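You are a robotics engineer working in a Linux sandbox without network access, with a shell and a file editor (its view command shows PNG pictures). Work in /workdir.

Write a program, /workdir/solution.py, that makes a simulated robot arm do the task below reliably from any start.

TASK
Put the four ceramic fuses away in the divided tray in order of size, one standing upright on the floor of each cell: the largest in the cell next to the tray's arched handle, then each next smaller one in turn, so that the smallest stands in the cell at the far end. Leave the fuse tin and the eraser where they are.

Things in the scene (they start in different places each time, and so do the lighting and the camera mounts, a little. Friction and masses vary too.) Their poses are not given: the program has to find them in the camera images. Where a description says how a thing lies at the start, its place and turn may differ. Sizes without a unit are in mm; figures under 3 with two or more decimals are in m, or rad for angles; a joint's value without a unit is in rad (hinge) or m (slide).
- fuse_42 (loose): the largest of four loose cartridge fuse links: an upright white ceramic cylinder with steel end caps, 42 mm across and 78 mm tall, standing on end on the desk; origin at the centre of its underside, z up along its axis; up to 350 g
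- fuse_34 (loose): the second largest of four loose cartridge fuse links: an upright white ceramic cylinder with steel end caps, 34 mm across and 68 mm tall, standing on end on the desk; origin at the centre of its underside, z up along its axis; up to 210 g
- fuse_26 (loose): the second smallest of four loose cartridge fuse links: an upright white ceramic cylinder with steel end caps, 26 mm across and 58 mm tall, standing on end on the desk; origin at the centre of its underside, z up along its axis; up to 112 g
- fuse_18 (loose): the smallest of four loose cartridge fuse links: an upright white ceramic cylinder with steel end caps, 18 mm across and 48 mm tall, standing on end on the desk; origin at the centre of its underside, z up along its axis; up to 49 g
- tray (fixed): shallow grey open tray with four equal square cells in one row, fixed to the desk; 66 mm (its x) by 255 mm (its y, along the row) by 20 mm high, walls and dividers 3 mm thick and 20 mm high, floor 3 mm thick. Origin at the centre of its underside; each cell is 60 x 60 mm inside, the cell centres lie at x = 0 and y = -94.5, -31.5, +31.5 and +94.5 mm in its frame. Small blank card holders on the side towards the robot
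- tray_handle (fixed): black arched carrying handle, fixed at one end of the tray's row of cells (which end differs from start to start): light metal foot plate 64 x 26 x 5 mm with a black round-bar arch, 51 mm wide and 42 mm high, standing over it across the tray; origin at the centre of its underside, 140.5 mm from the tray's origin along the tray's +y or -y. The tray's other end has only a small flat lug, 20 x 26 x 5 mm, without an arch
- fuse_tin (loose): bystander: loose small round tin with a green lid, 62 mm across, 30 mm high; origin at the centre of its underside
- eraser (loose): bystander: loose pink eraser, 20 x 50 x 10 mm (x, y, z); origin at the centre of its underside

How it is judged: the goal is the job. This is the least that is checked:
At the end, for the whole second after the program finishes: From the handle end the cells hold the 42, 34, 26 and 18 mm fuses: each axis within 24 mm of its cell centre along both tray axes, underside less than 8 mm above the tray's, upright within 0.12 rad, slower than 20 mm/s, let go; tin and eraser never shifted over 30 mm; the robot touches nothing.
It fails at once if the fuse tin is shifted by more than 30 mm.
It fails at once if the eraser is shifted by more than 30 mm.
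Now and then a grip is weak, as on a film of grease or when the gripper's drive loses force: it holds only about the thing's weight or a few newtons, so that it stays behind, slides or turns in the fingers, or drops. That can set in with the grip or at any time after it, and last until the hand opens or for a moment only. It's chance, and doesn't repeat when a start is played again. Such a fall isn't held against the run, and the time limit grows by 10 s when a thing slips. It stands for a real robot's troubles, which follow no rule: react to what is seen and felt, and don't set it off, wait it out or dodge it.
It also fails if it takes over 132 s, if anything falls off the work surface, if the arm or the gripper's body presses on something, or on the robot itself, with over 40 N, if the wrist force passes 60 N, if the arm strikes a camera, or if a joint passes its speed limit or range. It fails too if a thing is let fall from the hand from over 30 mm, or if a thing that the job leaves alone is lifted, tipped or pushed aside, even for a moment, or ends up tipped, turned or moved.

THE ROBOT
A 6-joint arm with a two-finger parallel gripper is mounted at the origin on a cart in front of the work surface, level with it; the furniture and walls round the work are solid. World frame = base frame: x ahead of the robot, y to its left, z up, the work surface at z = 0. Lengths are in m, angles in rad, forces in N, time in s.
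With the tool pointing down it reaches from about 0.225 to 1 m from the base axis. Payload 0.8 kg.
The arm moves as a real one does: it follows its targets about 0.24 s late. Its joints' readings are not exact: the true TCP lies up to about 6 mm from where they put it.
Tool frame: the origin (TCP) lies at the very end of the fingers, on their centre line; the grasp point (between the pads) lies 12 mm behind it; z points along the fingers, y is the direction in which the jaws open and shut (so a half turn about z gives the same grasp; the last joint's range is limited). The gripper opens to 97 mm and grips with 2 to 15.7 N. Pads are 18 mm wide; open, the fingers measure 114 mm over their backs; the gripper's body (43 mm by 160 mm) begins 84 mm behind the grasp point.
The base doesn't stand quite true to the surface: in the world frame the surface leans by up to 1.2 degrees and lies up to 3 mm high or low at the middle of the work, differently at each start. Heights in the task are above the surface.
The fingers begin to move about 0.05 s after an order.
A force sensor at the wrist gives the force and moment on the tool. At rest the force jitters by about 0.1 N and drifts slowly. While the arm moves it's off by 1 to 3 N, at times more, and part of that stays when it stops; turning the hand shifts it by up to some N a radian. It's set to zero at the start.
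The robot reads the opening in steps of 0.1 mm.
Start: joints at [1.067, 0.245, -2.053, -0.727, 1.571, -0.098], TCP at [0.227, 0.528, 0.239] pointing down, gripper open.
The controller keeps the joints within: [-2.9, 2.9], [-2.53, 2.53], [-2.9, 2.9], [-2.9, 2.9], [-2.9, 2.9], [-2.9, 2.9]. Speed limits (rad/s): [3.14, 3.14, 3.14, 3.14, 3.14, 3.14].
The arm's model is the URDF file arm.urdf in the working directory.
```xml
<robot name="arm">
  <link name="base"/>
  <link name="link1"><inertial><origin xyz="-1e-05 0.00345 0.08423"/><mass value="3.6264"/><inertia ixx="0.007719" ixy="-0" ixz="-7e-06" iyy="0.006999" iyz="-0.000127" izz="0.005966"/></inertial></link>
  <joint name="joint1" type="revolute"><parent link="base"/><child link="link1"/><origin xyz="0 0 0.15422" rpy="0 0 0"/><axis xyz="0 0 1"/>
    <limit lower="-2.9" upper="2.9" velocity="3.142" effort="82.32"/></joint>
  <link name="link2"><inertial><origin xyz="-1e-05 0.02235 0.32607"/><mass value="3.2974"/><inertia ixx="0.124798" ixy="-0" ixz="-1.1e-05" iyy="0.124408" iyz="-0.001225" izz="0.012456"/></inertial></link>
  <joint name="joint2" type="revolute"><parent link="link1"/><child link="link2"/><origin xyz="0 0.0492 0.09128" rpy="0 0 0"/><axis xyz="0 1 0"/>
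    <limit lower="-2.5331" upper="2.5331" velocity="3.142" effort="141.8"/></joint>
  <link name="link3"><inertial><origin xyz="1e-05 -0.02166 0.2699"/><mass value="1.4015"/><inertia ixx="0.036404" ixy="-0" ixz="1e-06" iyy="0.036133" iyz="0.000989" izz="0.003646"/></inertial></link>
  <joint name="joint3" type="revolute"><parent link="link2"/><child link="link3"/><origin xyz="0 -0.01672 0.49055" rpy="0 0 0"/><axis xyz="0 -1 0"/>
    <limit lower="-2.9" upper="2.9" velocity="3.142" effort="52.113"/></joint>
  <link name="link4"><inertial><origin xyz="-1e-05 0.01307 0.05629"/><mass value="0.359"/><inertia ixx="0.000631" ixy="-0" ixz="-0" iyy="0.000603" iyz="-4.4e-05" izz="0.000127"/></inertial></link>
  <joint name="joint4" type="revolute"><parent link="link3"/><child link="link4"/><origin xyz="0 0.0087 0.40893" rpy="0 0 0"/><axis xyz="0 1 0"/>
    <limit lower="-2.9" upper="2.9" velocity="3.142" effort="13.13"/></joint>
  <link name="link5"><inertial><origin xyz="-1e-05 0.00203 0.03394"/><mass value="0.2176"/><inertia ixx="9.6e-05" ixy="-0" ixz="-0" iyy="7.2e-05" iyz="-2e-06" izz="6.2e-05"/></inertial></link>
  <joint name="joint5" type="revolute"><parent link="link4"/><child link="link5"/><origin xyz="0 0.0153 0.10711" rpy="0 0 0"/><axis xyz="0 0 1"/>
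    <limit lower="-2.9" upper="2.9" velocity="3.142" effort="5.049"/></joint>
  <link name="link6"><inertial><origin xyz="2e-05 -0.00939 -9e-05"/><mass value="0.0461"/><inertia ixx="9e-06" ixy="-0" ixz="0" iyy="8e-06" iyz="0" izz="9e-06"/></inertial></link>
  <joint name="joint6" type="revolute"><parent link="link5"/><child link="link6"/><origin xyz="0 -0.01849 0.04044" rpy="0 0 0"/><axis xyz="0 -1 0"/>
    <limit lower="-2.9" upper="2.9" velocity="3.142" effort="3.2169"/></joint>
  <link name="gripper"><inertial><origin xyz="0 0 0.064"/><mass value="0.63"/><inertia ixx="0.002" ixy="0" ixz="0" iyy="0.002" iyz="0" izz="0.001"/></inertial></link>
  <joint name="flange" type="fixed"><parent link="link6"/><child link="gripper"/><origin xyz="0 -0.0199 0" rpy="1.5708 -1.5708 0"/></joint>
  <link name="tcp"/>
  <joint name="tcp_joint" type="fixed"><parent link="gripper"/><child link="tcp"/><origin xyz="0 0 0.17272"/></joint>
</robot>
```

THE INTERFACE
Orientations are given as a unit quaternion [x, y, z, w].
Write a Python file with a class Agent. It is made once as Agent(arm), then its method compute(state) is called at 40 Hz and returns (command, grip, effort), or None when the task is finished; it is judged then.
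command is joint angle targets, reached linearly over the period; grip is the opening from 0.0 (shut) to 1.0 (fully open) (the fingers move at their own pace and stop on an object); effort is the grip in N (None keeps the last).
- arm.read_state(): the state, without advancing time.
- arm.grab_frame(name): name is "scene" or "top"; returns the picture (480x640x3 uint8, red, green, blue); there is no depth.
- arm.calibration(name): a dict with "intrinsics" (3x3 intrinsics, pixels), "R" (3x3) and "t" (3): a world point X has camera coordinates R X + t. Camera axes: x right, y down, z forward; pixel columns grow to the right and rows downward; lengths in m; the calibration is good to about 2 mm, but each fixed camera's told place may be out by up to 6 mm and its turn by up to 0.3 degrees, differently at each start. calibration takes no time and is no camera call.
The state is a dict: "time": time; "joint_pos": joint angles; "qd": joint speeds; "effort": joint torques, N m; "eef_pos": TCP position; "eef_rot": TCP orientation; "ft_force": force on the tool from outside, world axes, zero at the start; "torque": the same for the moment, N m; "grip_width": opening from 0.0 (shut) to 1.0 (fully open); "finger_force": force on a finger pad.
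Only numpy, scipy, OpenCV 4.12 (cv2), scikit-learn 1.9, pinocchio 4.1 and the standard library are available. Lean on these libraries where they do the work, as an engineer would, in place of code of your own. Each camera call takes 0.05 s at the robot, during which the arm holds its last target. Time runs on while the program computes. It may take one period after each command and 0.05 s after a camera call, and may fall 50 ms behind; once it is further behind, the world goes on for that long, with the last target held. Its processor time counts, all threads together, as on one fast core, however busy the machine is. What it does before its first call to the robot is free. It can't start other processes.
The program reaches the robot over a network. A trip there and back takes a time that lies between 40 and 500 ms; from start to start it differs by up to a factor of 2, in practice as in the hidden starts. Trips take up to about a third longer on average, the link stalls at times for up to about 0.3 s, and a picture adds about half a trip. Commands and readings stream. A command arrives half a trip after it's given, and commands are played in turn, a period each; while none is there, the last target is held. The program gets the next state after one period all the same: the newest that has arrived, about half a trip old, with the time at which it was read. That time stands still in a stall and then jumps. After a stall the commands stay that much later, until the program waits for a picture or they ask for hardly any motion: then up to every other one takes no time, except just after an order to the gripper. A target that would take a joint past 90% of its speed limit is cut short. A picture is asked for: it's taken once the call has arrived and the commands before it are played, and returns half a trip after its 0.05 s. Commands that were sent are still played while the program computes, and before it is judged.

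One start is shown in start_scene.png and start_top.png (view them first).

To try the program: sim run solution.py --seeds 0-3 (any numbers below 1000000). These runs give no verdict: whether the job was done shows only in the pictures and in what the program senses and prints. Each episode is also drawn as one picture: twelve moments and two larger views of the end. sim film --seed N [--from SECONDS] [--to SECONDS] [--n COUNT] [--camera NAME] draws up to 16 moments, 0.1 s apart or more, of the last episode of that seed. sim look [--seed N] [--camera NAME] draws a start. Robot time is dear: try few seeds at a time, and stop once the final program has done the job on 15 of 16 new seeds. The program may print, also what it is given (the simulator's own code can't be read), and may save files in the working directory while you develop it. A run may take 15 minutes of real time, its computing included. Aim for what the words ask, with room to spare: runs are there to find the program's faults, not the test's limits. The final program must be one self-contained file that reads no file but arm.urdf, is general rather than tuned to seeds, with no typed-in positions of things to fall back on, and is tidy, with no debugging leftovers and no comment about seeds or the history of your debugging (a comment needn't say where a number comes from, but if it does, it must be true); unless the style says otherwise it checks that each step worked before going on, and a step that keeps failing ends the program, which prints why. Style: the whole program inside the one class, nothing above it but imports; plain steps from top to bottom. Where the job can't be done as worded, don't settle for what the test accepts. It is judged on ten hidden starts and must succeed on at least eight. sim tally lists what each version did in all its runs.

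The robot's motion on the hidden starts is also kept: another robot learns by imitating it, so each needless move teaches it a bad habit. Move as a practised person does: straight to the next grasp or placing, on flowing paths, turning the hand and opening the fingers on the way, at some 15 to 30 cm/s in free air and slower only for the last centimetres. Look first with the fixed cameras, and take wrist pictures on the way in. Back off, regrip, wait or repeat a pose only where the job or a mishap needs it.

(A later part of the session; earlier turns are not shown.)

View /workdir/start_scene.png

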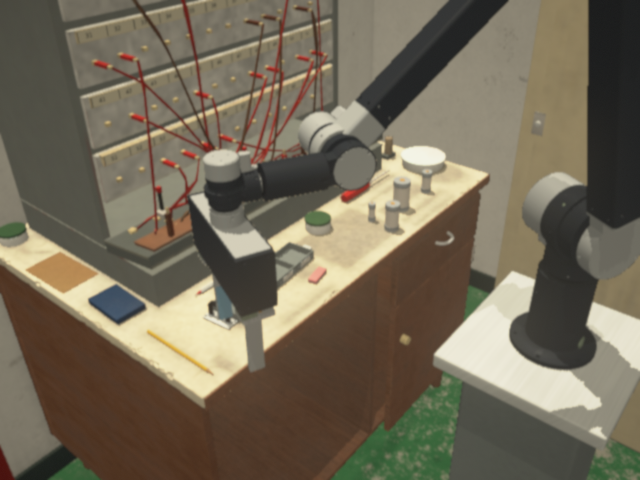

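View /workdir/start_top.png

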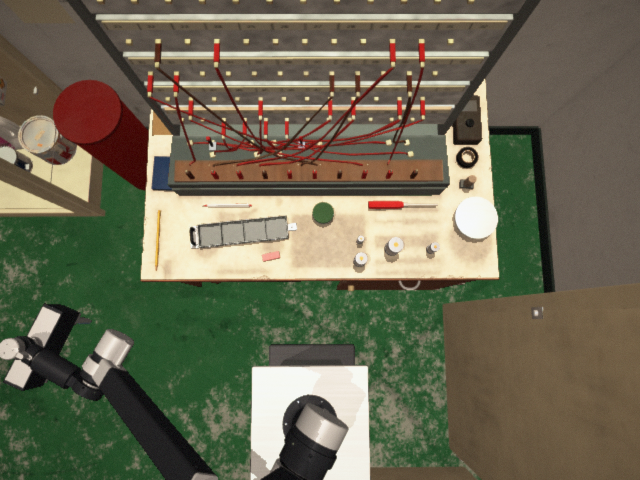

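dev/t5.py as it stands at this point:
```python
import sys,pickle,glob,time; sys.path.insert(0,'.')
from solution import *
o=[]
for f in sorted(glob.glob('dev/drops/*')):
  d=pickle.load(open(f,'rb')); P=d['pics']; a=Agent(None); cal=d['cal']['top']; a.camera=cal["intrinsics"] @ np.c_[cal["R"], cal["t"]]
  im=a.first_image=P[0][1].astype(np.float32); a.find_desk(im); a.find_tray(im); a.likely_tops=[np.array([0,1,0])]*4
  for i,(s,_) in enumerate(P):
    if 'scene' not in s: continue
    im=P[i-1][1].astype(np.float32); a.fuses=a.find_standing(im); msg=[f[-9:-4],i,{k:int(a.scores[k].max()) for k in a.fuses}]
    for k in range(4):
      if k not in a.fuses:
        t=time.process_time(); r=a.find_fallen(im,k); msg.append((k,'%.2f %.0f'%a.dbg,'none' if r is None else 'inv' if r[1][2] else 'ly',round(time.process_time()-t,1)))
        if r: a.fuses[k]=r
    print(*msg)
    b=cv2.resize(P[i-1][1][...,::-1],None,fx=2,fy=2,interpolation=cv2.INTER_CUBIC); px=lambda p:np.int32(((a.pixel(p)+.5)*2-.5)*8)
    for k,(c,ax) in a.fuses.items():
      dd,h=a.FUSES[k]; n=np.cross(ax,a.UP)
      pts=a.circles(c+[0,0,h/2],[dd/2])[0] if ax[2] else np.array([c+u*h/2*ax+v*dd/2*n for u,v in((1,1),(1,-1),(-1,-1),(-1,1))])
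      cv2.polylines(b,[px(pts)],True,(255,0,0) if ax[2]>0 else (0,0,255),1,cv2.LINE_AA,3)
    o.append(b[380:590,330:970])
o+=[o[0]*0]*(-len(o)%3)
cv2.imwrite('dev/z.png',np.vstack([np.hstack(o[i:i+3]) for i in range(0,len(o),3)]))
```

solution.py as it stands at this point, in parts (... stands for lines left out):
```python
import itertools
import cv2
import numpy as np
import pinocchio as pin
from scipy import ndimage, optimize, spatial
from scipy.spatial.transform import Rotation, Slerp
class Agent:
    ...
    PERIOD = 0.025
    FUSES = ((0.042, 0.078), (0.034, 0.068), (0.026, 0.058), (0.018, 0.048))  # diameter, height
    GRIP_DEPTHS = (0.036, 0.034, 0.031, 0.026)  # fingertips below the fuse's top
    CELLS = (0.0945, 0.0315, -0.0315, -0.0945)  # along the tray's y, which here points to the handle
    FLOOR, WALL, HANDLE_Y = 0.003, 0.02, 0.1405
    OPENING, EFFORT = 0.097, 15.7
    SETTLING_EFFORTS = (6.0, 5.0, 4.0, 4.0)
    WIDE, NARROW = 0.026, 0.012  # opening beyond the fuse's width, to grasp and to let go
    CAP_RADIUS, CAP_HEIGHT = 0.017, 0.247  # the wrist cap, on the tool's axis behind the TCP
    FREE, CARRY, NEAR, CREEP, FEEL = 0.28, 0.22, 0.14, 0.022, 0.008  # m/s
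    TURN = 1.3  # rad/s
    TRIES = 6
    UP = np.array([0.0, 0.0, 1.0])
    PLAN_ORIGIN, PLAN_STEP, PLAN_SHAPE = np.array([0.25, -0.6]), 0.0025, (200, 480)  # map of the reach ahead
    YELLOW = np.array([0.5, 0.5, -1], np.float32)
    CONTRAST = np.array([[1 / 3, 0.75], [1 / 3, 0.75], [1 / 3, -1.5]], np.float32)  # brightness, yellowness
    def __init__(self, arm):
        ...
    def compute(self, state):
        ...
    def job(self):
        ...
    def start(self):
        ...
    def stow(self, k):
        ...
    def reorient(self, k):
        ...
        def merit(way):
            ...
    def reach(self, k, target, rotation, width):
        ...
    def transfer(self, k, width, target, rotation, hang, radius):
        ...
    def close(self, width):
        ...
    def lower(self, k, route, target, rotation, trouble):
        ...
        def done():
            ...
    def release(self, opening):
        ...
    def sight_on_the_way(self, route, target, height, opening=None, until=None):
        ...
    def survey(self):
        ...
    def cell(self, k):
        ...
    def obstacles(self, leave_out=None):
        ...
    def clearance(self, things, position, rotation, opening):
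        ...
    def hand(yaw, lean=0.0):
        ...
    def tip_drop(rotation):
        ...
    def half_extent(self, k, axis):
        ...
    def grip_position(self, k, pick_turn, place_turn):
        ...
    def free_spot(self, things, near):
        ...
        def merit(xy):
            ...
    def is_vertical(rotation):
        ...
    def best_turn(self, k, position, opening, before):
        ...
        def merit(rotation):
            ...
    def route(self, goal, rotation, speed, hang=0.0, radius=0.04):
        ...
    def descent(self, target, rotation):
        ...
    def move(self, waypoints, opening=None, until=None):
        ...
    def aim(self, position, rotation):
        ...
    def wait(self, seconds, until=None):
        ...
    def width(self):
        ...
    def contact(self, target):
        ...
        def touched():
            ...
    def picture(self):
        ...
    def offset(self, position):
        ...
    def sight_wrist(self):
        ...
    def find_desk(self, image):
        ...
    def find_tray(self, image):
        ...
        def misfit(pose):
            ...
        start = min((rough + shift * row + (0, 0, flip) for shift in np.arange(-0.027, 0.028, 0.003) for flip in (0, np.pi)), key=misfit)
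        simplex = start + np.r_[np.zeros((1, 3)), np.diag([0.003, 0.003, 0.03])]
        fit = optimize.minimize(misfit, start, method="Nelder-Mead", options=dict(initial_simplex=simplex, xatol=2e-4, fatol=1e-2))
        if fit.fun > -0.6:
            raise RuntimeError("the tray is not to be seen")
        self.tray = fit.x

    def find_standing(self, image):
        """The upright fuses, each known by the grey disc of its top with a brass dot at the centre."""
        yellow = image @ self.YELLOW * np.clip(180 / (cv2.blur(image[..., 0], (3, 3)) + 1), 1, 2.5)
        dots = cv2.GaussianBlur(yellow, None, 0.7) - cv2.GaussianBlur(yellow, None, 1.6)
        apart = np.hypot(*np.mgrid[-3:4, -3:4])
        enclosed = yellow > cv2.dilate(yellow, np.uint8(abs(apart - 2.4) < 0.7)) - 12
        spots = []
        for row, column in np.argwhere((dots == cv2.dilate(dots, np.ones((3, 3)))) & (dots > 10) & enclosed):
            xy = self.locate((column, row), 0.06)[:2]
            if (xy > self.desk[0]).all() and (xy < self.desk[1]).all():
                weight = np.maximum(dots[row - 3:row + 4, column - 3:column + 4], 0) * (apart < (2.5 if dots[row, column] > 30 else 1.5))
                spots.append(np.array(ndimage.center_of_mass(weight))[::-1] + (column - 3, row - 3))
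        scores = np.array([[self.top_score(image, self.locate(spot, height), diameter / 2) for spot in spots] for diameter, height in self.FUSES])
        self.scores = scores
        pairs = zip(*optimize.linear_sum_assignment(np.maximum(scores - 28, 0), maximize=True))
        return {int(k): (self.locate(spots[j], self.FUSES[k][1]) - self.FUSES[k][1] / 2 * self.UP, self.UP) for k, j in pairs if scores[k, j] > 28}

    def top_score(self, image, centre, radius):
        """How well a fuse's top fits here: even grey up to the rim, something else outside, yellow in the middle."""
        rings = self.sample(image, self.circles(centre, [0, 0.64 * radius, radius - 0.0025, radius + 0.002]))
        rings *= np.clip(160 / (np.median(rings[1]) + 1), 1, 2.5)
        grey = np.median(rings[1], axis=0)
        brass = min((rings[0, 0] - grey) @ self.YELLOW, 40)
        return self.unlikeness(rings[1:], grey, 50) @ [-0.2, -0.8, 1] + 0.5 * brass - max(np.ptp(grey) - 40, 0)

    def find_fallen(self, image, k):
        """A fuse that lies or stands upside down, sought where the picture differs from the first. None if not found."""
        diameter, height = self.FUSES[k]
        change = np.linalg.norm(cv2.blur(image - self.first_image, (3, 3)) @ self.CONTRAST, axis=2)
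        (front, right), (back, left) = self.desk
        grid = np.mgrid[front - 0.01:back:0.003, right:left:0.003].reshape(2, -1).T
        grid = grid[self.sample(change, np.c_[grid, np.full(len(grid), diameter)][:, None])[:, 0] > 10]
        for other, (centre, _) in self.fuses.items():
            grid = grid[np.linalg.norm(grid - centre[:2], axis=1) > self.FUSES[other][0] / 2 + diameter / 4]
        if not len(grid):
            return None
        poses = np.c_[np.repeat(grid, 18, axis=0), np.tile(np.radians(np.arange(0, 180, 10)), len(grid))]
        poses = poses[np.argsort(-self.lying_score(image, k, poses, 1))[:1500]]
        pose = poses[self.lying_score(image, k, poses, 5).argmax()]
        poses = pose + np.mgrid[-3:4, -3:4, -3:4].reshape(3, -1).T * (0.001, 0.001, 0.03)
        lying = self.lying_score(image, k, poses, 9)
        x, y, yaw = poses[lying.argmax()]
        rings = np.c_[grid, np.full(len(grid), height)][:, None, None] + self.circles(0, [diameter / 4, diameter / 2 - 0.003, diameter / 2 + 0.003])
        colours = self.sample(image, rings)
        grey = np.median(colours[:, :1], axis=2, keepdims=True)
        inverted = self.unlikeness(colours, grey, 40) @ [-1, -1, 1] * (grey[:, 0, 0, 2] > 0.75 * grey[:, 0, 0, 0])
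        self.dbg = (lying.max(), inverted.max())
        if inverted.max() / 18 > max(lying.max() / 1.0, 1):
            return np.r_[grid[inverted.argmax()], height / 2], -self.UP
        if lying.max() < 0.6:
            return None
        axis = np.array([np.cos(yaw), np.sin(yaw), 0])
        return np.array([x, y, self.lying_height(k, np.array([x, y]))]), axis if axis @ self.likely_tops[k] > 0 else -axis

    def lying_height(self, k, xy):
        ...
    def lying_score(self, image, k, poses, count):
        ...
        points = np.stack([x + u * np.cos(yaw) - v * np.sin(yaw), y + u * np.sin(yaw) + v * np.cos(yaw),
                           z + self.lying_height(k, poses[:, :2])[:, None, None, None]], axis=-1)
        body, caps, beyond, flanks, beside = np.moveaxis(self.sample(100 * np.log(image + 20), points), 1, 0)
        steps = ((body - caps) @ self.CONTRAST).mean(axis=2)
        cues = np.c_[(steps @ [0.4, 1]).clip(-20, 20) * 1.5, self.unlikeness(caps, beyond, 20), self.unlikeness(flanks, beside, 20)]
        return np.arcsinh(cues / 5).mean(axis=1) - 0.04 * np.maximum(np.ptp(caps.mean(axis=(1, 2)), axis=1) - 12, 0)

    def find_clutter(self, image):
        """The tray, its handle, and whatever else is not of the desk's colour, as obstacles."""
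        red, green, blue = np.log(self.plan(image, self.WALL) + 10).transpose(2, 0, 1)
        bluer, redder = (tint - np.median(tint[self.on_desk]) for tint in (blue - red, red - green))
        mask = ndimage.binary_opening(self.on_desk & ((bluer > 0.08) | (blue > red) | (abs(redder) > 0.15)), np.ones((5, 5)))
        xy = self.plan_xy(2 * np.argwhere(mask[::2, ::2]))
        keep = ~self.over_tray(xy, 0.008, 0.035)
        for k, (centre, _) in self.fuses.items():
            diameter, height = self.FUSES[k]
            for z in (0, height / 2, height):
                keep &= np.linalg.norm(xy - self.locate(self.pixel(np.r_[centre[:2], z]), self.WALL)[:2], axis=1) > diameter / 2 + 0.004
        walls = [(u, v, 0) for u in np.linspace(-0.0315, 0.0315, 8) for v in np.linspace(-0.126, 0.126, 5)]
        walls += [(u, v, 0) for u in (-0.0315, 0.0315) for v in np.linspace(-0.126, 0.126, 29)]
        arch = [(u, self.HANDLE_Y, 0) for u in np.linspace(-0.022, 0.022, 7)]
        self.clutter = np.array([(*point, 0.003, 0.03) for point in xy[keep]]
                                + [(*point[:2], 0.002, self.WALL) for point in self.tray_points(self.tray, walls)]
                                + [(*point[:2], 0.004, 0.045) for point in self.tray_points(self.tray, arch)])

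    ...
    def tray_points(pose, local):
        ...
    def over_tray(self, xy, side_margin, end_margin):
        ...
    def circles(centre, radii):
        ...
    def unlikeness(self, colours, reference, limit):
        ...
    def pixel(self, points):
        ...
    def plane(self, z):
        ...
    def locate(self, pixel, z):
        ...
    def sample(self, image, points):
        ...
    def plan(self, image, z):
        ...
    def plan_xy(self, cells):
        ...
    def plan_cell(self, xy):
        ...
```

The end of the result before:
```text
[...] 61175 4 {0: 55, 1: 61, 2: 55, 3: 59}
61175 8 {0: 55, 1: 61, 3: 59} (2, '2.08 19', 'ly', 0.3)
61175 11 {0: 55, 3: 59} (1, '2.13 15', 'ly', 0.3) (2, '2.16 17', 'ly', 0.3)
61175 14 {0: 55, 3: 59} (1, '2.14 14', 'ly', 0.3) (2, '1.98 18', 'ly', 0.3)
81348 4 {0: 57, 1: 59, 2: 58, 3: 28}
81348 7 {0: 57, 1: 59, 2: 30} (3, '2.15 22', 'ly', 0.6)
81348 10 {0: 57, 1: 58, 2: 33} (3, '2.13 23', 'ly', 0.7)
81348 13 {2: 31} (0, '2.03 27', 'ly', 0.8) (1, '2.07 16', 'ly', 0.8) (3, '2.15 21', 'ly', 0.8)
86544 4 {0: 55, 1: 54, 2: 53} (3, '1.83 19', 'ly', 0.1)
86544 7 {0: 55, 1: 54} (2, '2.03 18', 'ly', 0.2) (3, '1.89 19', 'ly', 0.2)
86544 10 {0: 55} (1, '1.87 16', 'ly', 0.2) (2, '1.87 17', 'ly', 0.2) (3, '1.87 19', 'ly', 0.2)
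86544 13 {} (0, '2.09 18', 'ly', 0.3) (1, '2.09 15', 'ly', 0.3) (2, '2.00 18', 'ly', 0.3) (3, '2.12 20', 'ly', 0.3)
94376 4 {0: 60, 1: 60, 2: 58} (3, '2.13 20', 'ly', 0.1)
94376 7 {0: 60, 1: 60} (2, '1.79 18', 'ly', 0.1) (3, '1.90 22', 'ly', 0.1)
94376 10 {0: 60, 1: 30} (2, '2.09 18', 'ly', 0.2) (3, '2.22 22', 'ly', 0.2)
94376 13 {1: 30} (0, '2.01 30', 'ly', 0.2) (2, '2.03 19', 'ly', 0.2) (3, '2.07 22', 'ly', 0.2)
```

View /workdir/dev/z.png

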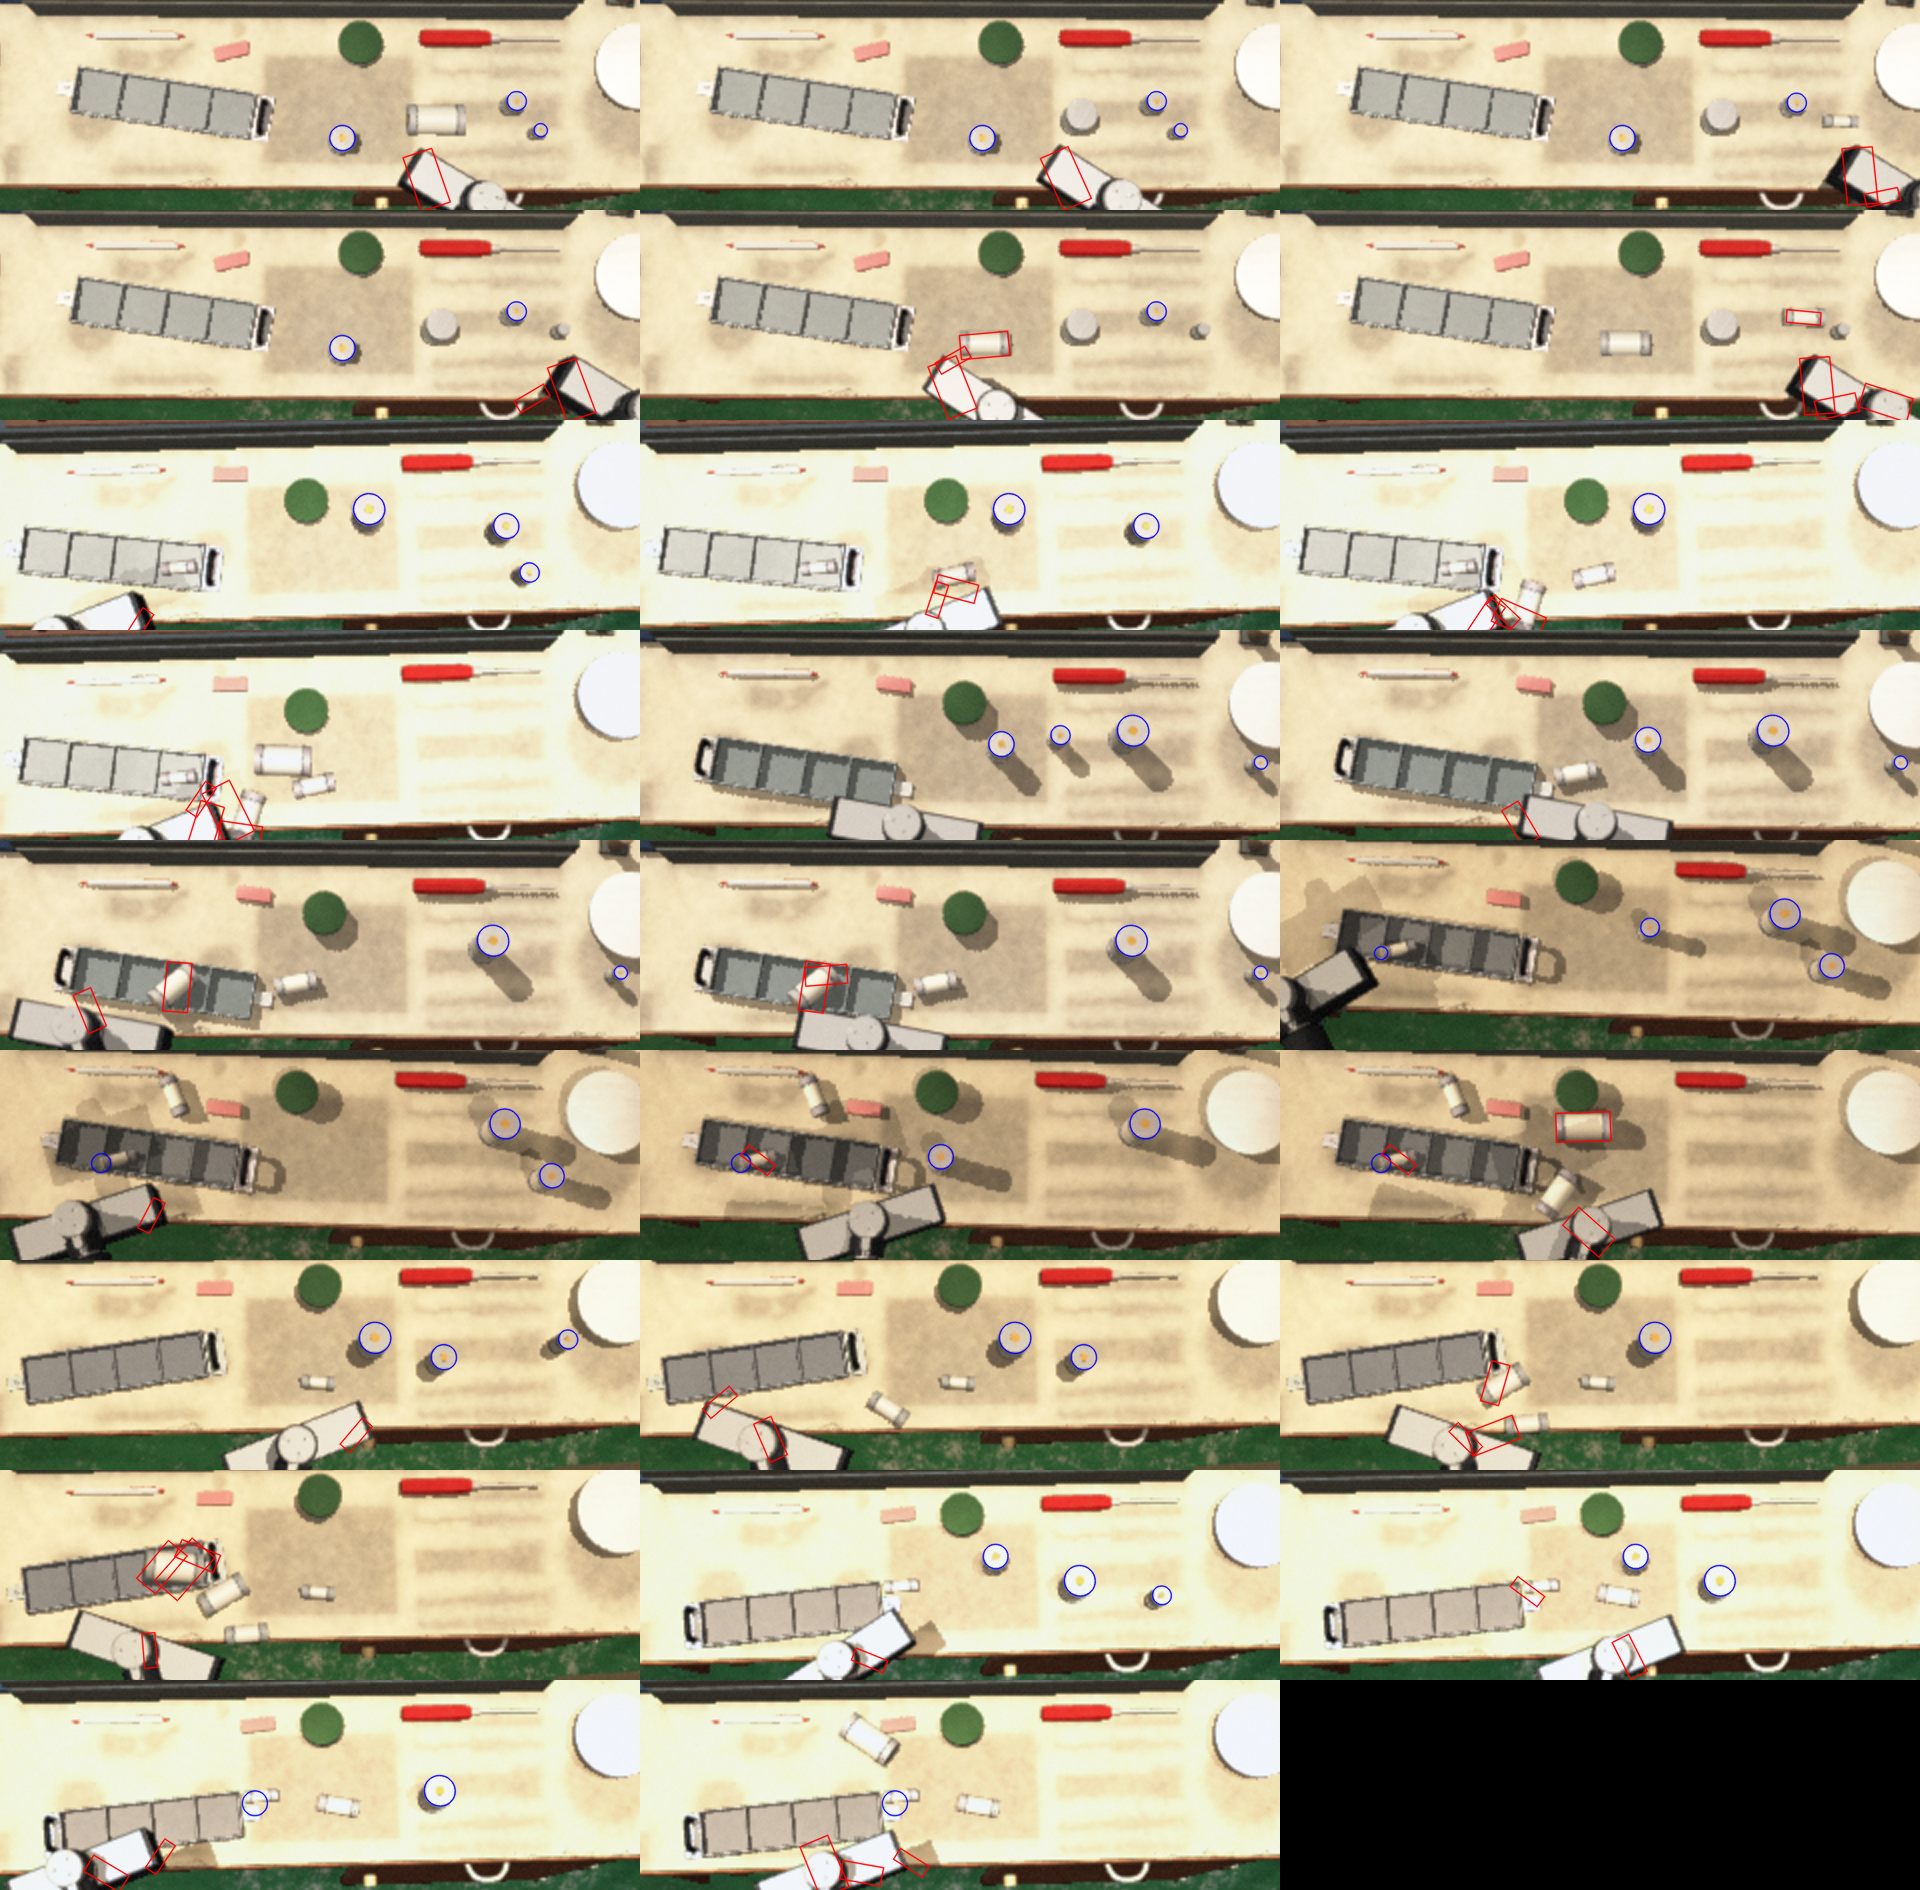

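```bash
cd /workdir; python - <<'E'
s=open('solution.py').read()
def rep(a,b,n=1):
    global s
    assert a in s,a
    s=s.replace(a,b) if n==0 else s.replace(a,b,n)
i=s.index('    def find_fallen'); j=s.index('    def find_clutter')
s=s[:i]+'''    def find_fallen(self, image, k, others):
        """A fuse that lies or stands upside down, sought where the picture differs from the first. None if not found."""
        diameter, height = self.FUSES[k]
        change = np.linalg.norm(cv2.blur(image - self.first_image, (3, 3)) @ self.CONTRAST, axis=2)
        change = cv2.dilate(change, np.ones((5, 5)))
        (front, right), (back, left) = self.desk
        grid = np.mgrid[front - 0.005:back:0.003, right:left:0.003].reshape(2, -1).T
        grid = grid[self.sample(change, np.c_[grid, np.full(len(grid), diameter)]) > 15]
        for other, (centre, _) in others.items():
            grid = grid[np.linalg.norm(grid - centre[:2], axis=1) > self.FUSES[other][0] / 2 + diameter / 4]
        if not len(grid):
            return None

        shades = 100 * np.log(image + 20) @ self.CONTRAST
        poses = np.c_[np.repeat(grid, 18, axis=0), np.tile(np.radians(np.arange(0, 180, 10)), len(grid))]
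        poses = poses[np.argsort(-self.lying_score(shades, k, poses, 1))[:3000]]
        poses = poses[np.argsort(-self.lying_score(shades, k, poses, 5))[:12]]
        poses = (poses[:, None] + np.mgrid[-2:3, -2:3, -2:3].reshape(3, -1).T * (0.001, 0.001, 0.035)).reshape(-1, 3)
        lying = self.lying_score(shades, k, poses, 5)
        x, y, yaw = poses[lying.argmax()]

        rings = self.circles(0, [diameter / 5, diameter / 2 - 0.003, diameter / 2 + 0.003])
        colours = self.sample(image, np.c_[grid, np.full(len(grid), height)][:, None, None] + rings)
        grey = np.median(colours[:, :1], axis=2, keepdims=True)
        steel = (grey[:, 0, 0, 2] > 0.8 * grey[:, 0, 0, 0]) & (grey[:, 0, 0, 2] > 110)
        inverted = self.unlikeness(colours, grey, 40) @ [-1, -1, 1] * steel

        self.dbg = (lying.max(), inverted.max())
        if inverted.max() > max(lying.max(), 20):
            return np.r_[grid[inverted.argmax()], height / 2], -self.UP
        if lying.max() < 10:
            return None
        centre, axis = self.fuses[k]
        likely_top = self.cell(k) - centre if abs(axis[2]) > 0.9 else axis  # a dropped fuse mostly topples the way it was going
        axis = np.array([np.cos(yaw), np.sin(yaw), 0])
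        return np.array([x, y, self.lying_height(k, np.array([x, y]))]), np.copysign(1, axis @ likely_top) * axis

    def lying_height(self, k, xy):
        return self.FUSES[k][0] / 2 + 0.6 * self.WALL * self.over_tray(xy, 0, 0)

    def lying_score(self, shades, k, poses, count):
        """How well a lying fuse fits each x, y and yaw: an even cream body between two grey caps, within an outline.

        It is judged along `count` lengthwise lines: a point beyond the end, one on the cap and five on the body, and back.
        """
        radius, half = np.array(self.FUSES[k]) / 2
        body_end = 0.66 * half - 0.003
        u = np.r_[-half - 0.004, -0.83 * half, np.linspace(-body_end, body_end, 5), 0.83 * half, half + 0.004]
        v = np.r_[-radius - 0.003, np.linspace(-1, 1, count) * (radius - 0.003), radius + 0.003] if count > 1 else np.zeros(1)
        u, v = np.meshgrid(u, v)
        x, y, yaw = poses.T[..., None, None]
        z = self.lying_height(k, poses[:, :2])[:, None, None] + np.sqrt(np.maximum(radius ** 2 - v ** 2, 0))
        seen = self.sample(shades, np.stack([x + u * np.cos(yaw) - v * np.sin(yaw), y + u * np.sin(yaw) + v * np.cos(yaw), z], axis=-1))
        inner = seen[:, 1:-1] if count > 1 else seen
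        body, caps = inner[:, :, 2:-2], inner[:, :, [1, -2]]
        distance = lambda a, b: np.linalg.norm(a - b, axis=-1)
        steps = (body[:, :, [0, -1]] - caps).clip(-40, (20, 20)) @ [0.5, 1]
        uneven = distance(body, body.mean(axis=2, keepdims=True)).mean(axis=(1, 2)) + steps.std(axis=1).mean(axis=1) / 2
        ends = np.minimum(distance(caps, inner[:, :, [0, -1]]), 20).mean(axis=1).min(axis=1)
        sides = np.minimum(distance(seen[:, [0, -1], 1:-1], inner[:, [0, -1], 1:-1]), 20).mean(axis=2).min(axis=1)
        return steps.mean(axis=1).min(axis=1) + 0.4 * (ends + sides) - 1.5 * uneven

'''+s[j:]
rep('''    def find_standing(self, image):
        """The upright fuses, each known by the grey disc of its top with a brass dot at the centre."""''','''    def find_standing(self, image):
        """The upright fuses, each known by the grey disc of its top with a brass dot at the centre.

        Away from where a fuse is known to have been, it takes a closer likeness.
        """''')
i=s.index('        scores = np.array([[self.top_score'); j=s.index('    def top_score')
s=s[:i]+'''        tops = [[self.locate(spot, height) for spot in spots] for _, height in self.FUSES]
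        margins = np.zeros((len(self.FUSES), len(spots)))
        for k, j in np.ndindex(margins.shape):
            moved = k in self.fuses and np.linalg.norm((tops[k][j] - self.fuses[k][0])[:2]) > 0.015
            margins[k, j] = max(self.top_score(image, tops[k][j], self.FUSES[k][0] / 2) - (38 if moved else 27), 0)
        self.scores = margins
        pairs = zip(*optimize.linear_sum_assignment(margins, maximize=True))
        return {int(k): (tops[k][j] * (1, 1, 0.5), self.UP) for k, j in pairs if margins[k, j]}

'''+s[j:]
open('solution.py','w').write(s)
s=open('dev/t5.py').read()
s=s.replace("a.likely_tops=[np.array([0,1,0])]*4","a.fuses=a.find_standing(im)").replace("a.fuses=a.find_standing(im); msg","F=a.find_standing(im); msg").replace("for k in a.fuses}","for k in F}").replace("k not in a.fuses","k not in F").replace("(im,k)","(im,k,F)").replace("a.fuses[k]=r","F[k]=r").replace("a.fuses.items()","F.items()")
open('dev/t5.py','w').write(s)
E
OMP_NUM_THREADS=1 python dev/t5.py
```

View /workdir/dev/z.png

```text
21596 2 {1: 33, 2: 30, 3: 27} (0, '20.73 15', 'ly', 0.2)
21596 4 {1: 33, 2: 30, 3: 27} (0, '13.09 28', 'inv', 0.2)
21596 6 {1: 33, 2: 29} (0, '12.99 27', 'inv', 0.2) (3, '8.95 21', 'inv', 0.2)
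21596 8 {1: 33, 2: 29} (0, '12.47 28', 'inv', 0.2) (3, '8.65 29', 'inv', 0.2)
21596 10 {2: 30} (0, '13.77 28', 'inv', 0.2) (1, '19.64 16', 'ly', 0.2) (3, '14.72 29', 'inv', 0.2)
21596 12 {} (0, '12.88 27', 'inv', 0.2) (1, '20.03 17', 'ly', 0.2) (2, '19.56 18', 'ly', 0.2) (3, '23.19 28', 'inv', 0.2)
58230 4 {0: 36, 1: 28, 2: 23} (3, '10.46 22', 'inv', 0.2)
58230 7 {0: 36, 1: 29} (2, '14.53 18', 'ly', 0.2) (3, '14.57 22', 'inv', 0.2)
58230 10 {0: 36} (1, '9.16 16', 'none', 0.2) (2, '14.40 18', 'ly', 0.2) (3, '18.63 25', 'inv', 0.3)
58230 13 {} (0, '12.71 16', 'ly', 0.3) (1, '16.94 17', 'ly', 0.3) (2, '14.63 20', 'ly', 0.3) (3, '18.10 22', 'inv', 0.3)
61175 4 {0: 28, 1: 34, 2: 28, 3: 32}
61175 8 {0: 28, 1: 34, 3: 32} (2, '17.08 20', 'ly', 0.2)
61175 11 {0: 28, 3: 32} (1, '11.04 15', 'ly', 0.3) (2, '13.39 17', 'ly', 0.3)
61175 14 {0: 28, 3: 32} (1, '18.34 14', 'ly', 0.3) (2, '19.68 17', 'ly', 0.3)
81348 4 {0: 30, 1: 32, 2: 31} (3, '21.40 18', 'ly', 0.4)
81348 7 {0: 30, 1: 32} (2, '25.01 19', 'ly', 0.4) (3, '28.85 23', 'ly', 0.4)
81348 10 {0: 30, 1: 20} (2, '26.24 23', 'ly', 0.6) (3, '32.20 22', 'ly', 0.5)
81348 13 {} (0, '33.53 25', 'ly', 0.6) (1, '24.80 16', 'ly', 0.6) (2, '16.66 17', 'ly', 0.6) (3, '25.72 22', 'ly', 0.6)
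86544 4 {0: 28, 1: 27, 2: 26} (3, '7.68 19', 'none', 0.1)
86544 7 {0: 28, 1: 27} (2, '13.96 17', 'ly', 0.2) (3, '13.67 18', 'ly', 0.2)
86544 10 {0: 28} (1, '17.72 16', 'ly', 0.2) (2, '13.57 17', 'ly', 0.2) (3, '16.66 18', 'ly', 0.2)
86544 13 {} (0, '19.17 15', 'ly', 0.3) (1, '18.49 16', 'ly', 0.2) (2, '13.95 18', 'ly', 0.2) (3, '15.03 19', 'ly', 0.2)
94376 4 {0: 33, 1: 33, 2: 31} (3, '9.78 22', 'inv', 0.1)
94376 7 {0: 33, 1: 33} (2, '11.51 19', 'ly', 0.2) (3, '9.13 23', 'inv', 0.2)
94376 10 {0: 33} (1, '14.29 17', 'ly', 0.2) (2, '10.97 18', 'ly', 0.2) (3, '25.91 23', 'ly', 0.2)
94376 13 {} (0, '5.44 24', 'inv', 0.3) (1, '11.48 17', 'ly', 0.2) (2, '10.48 20', 'ly', 0.2) (3, '12.03 23', 'inv', 0.2)
```

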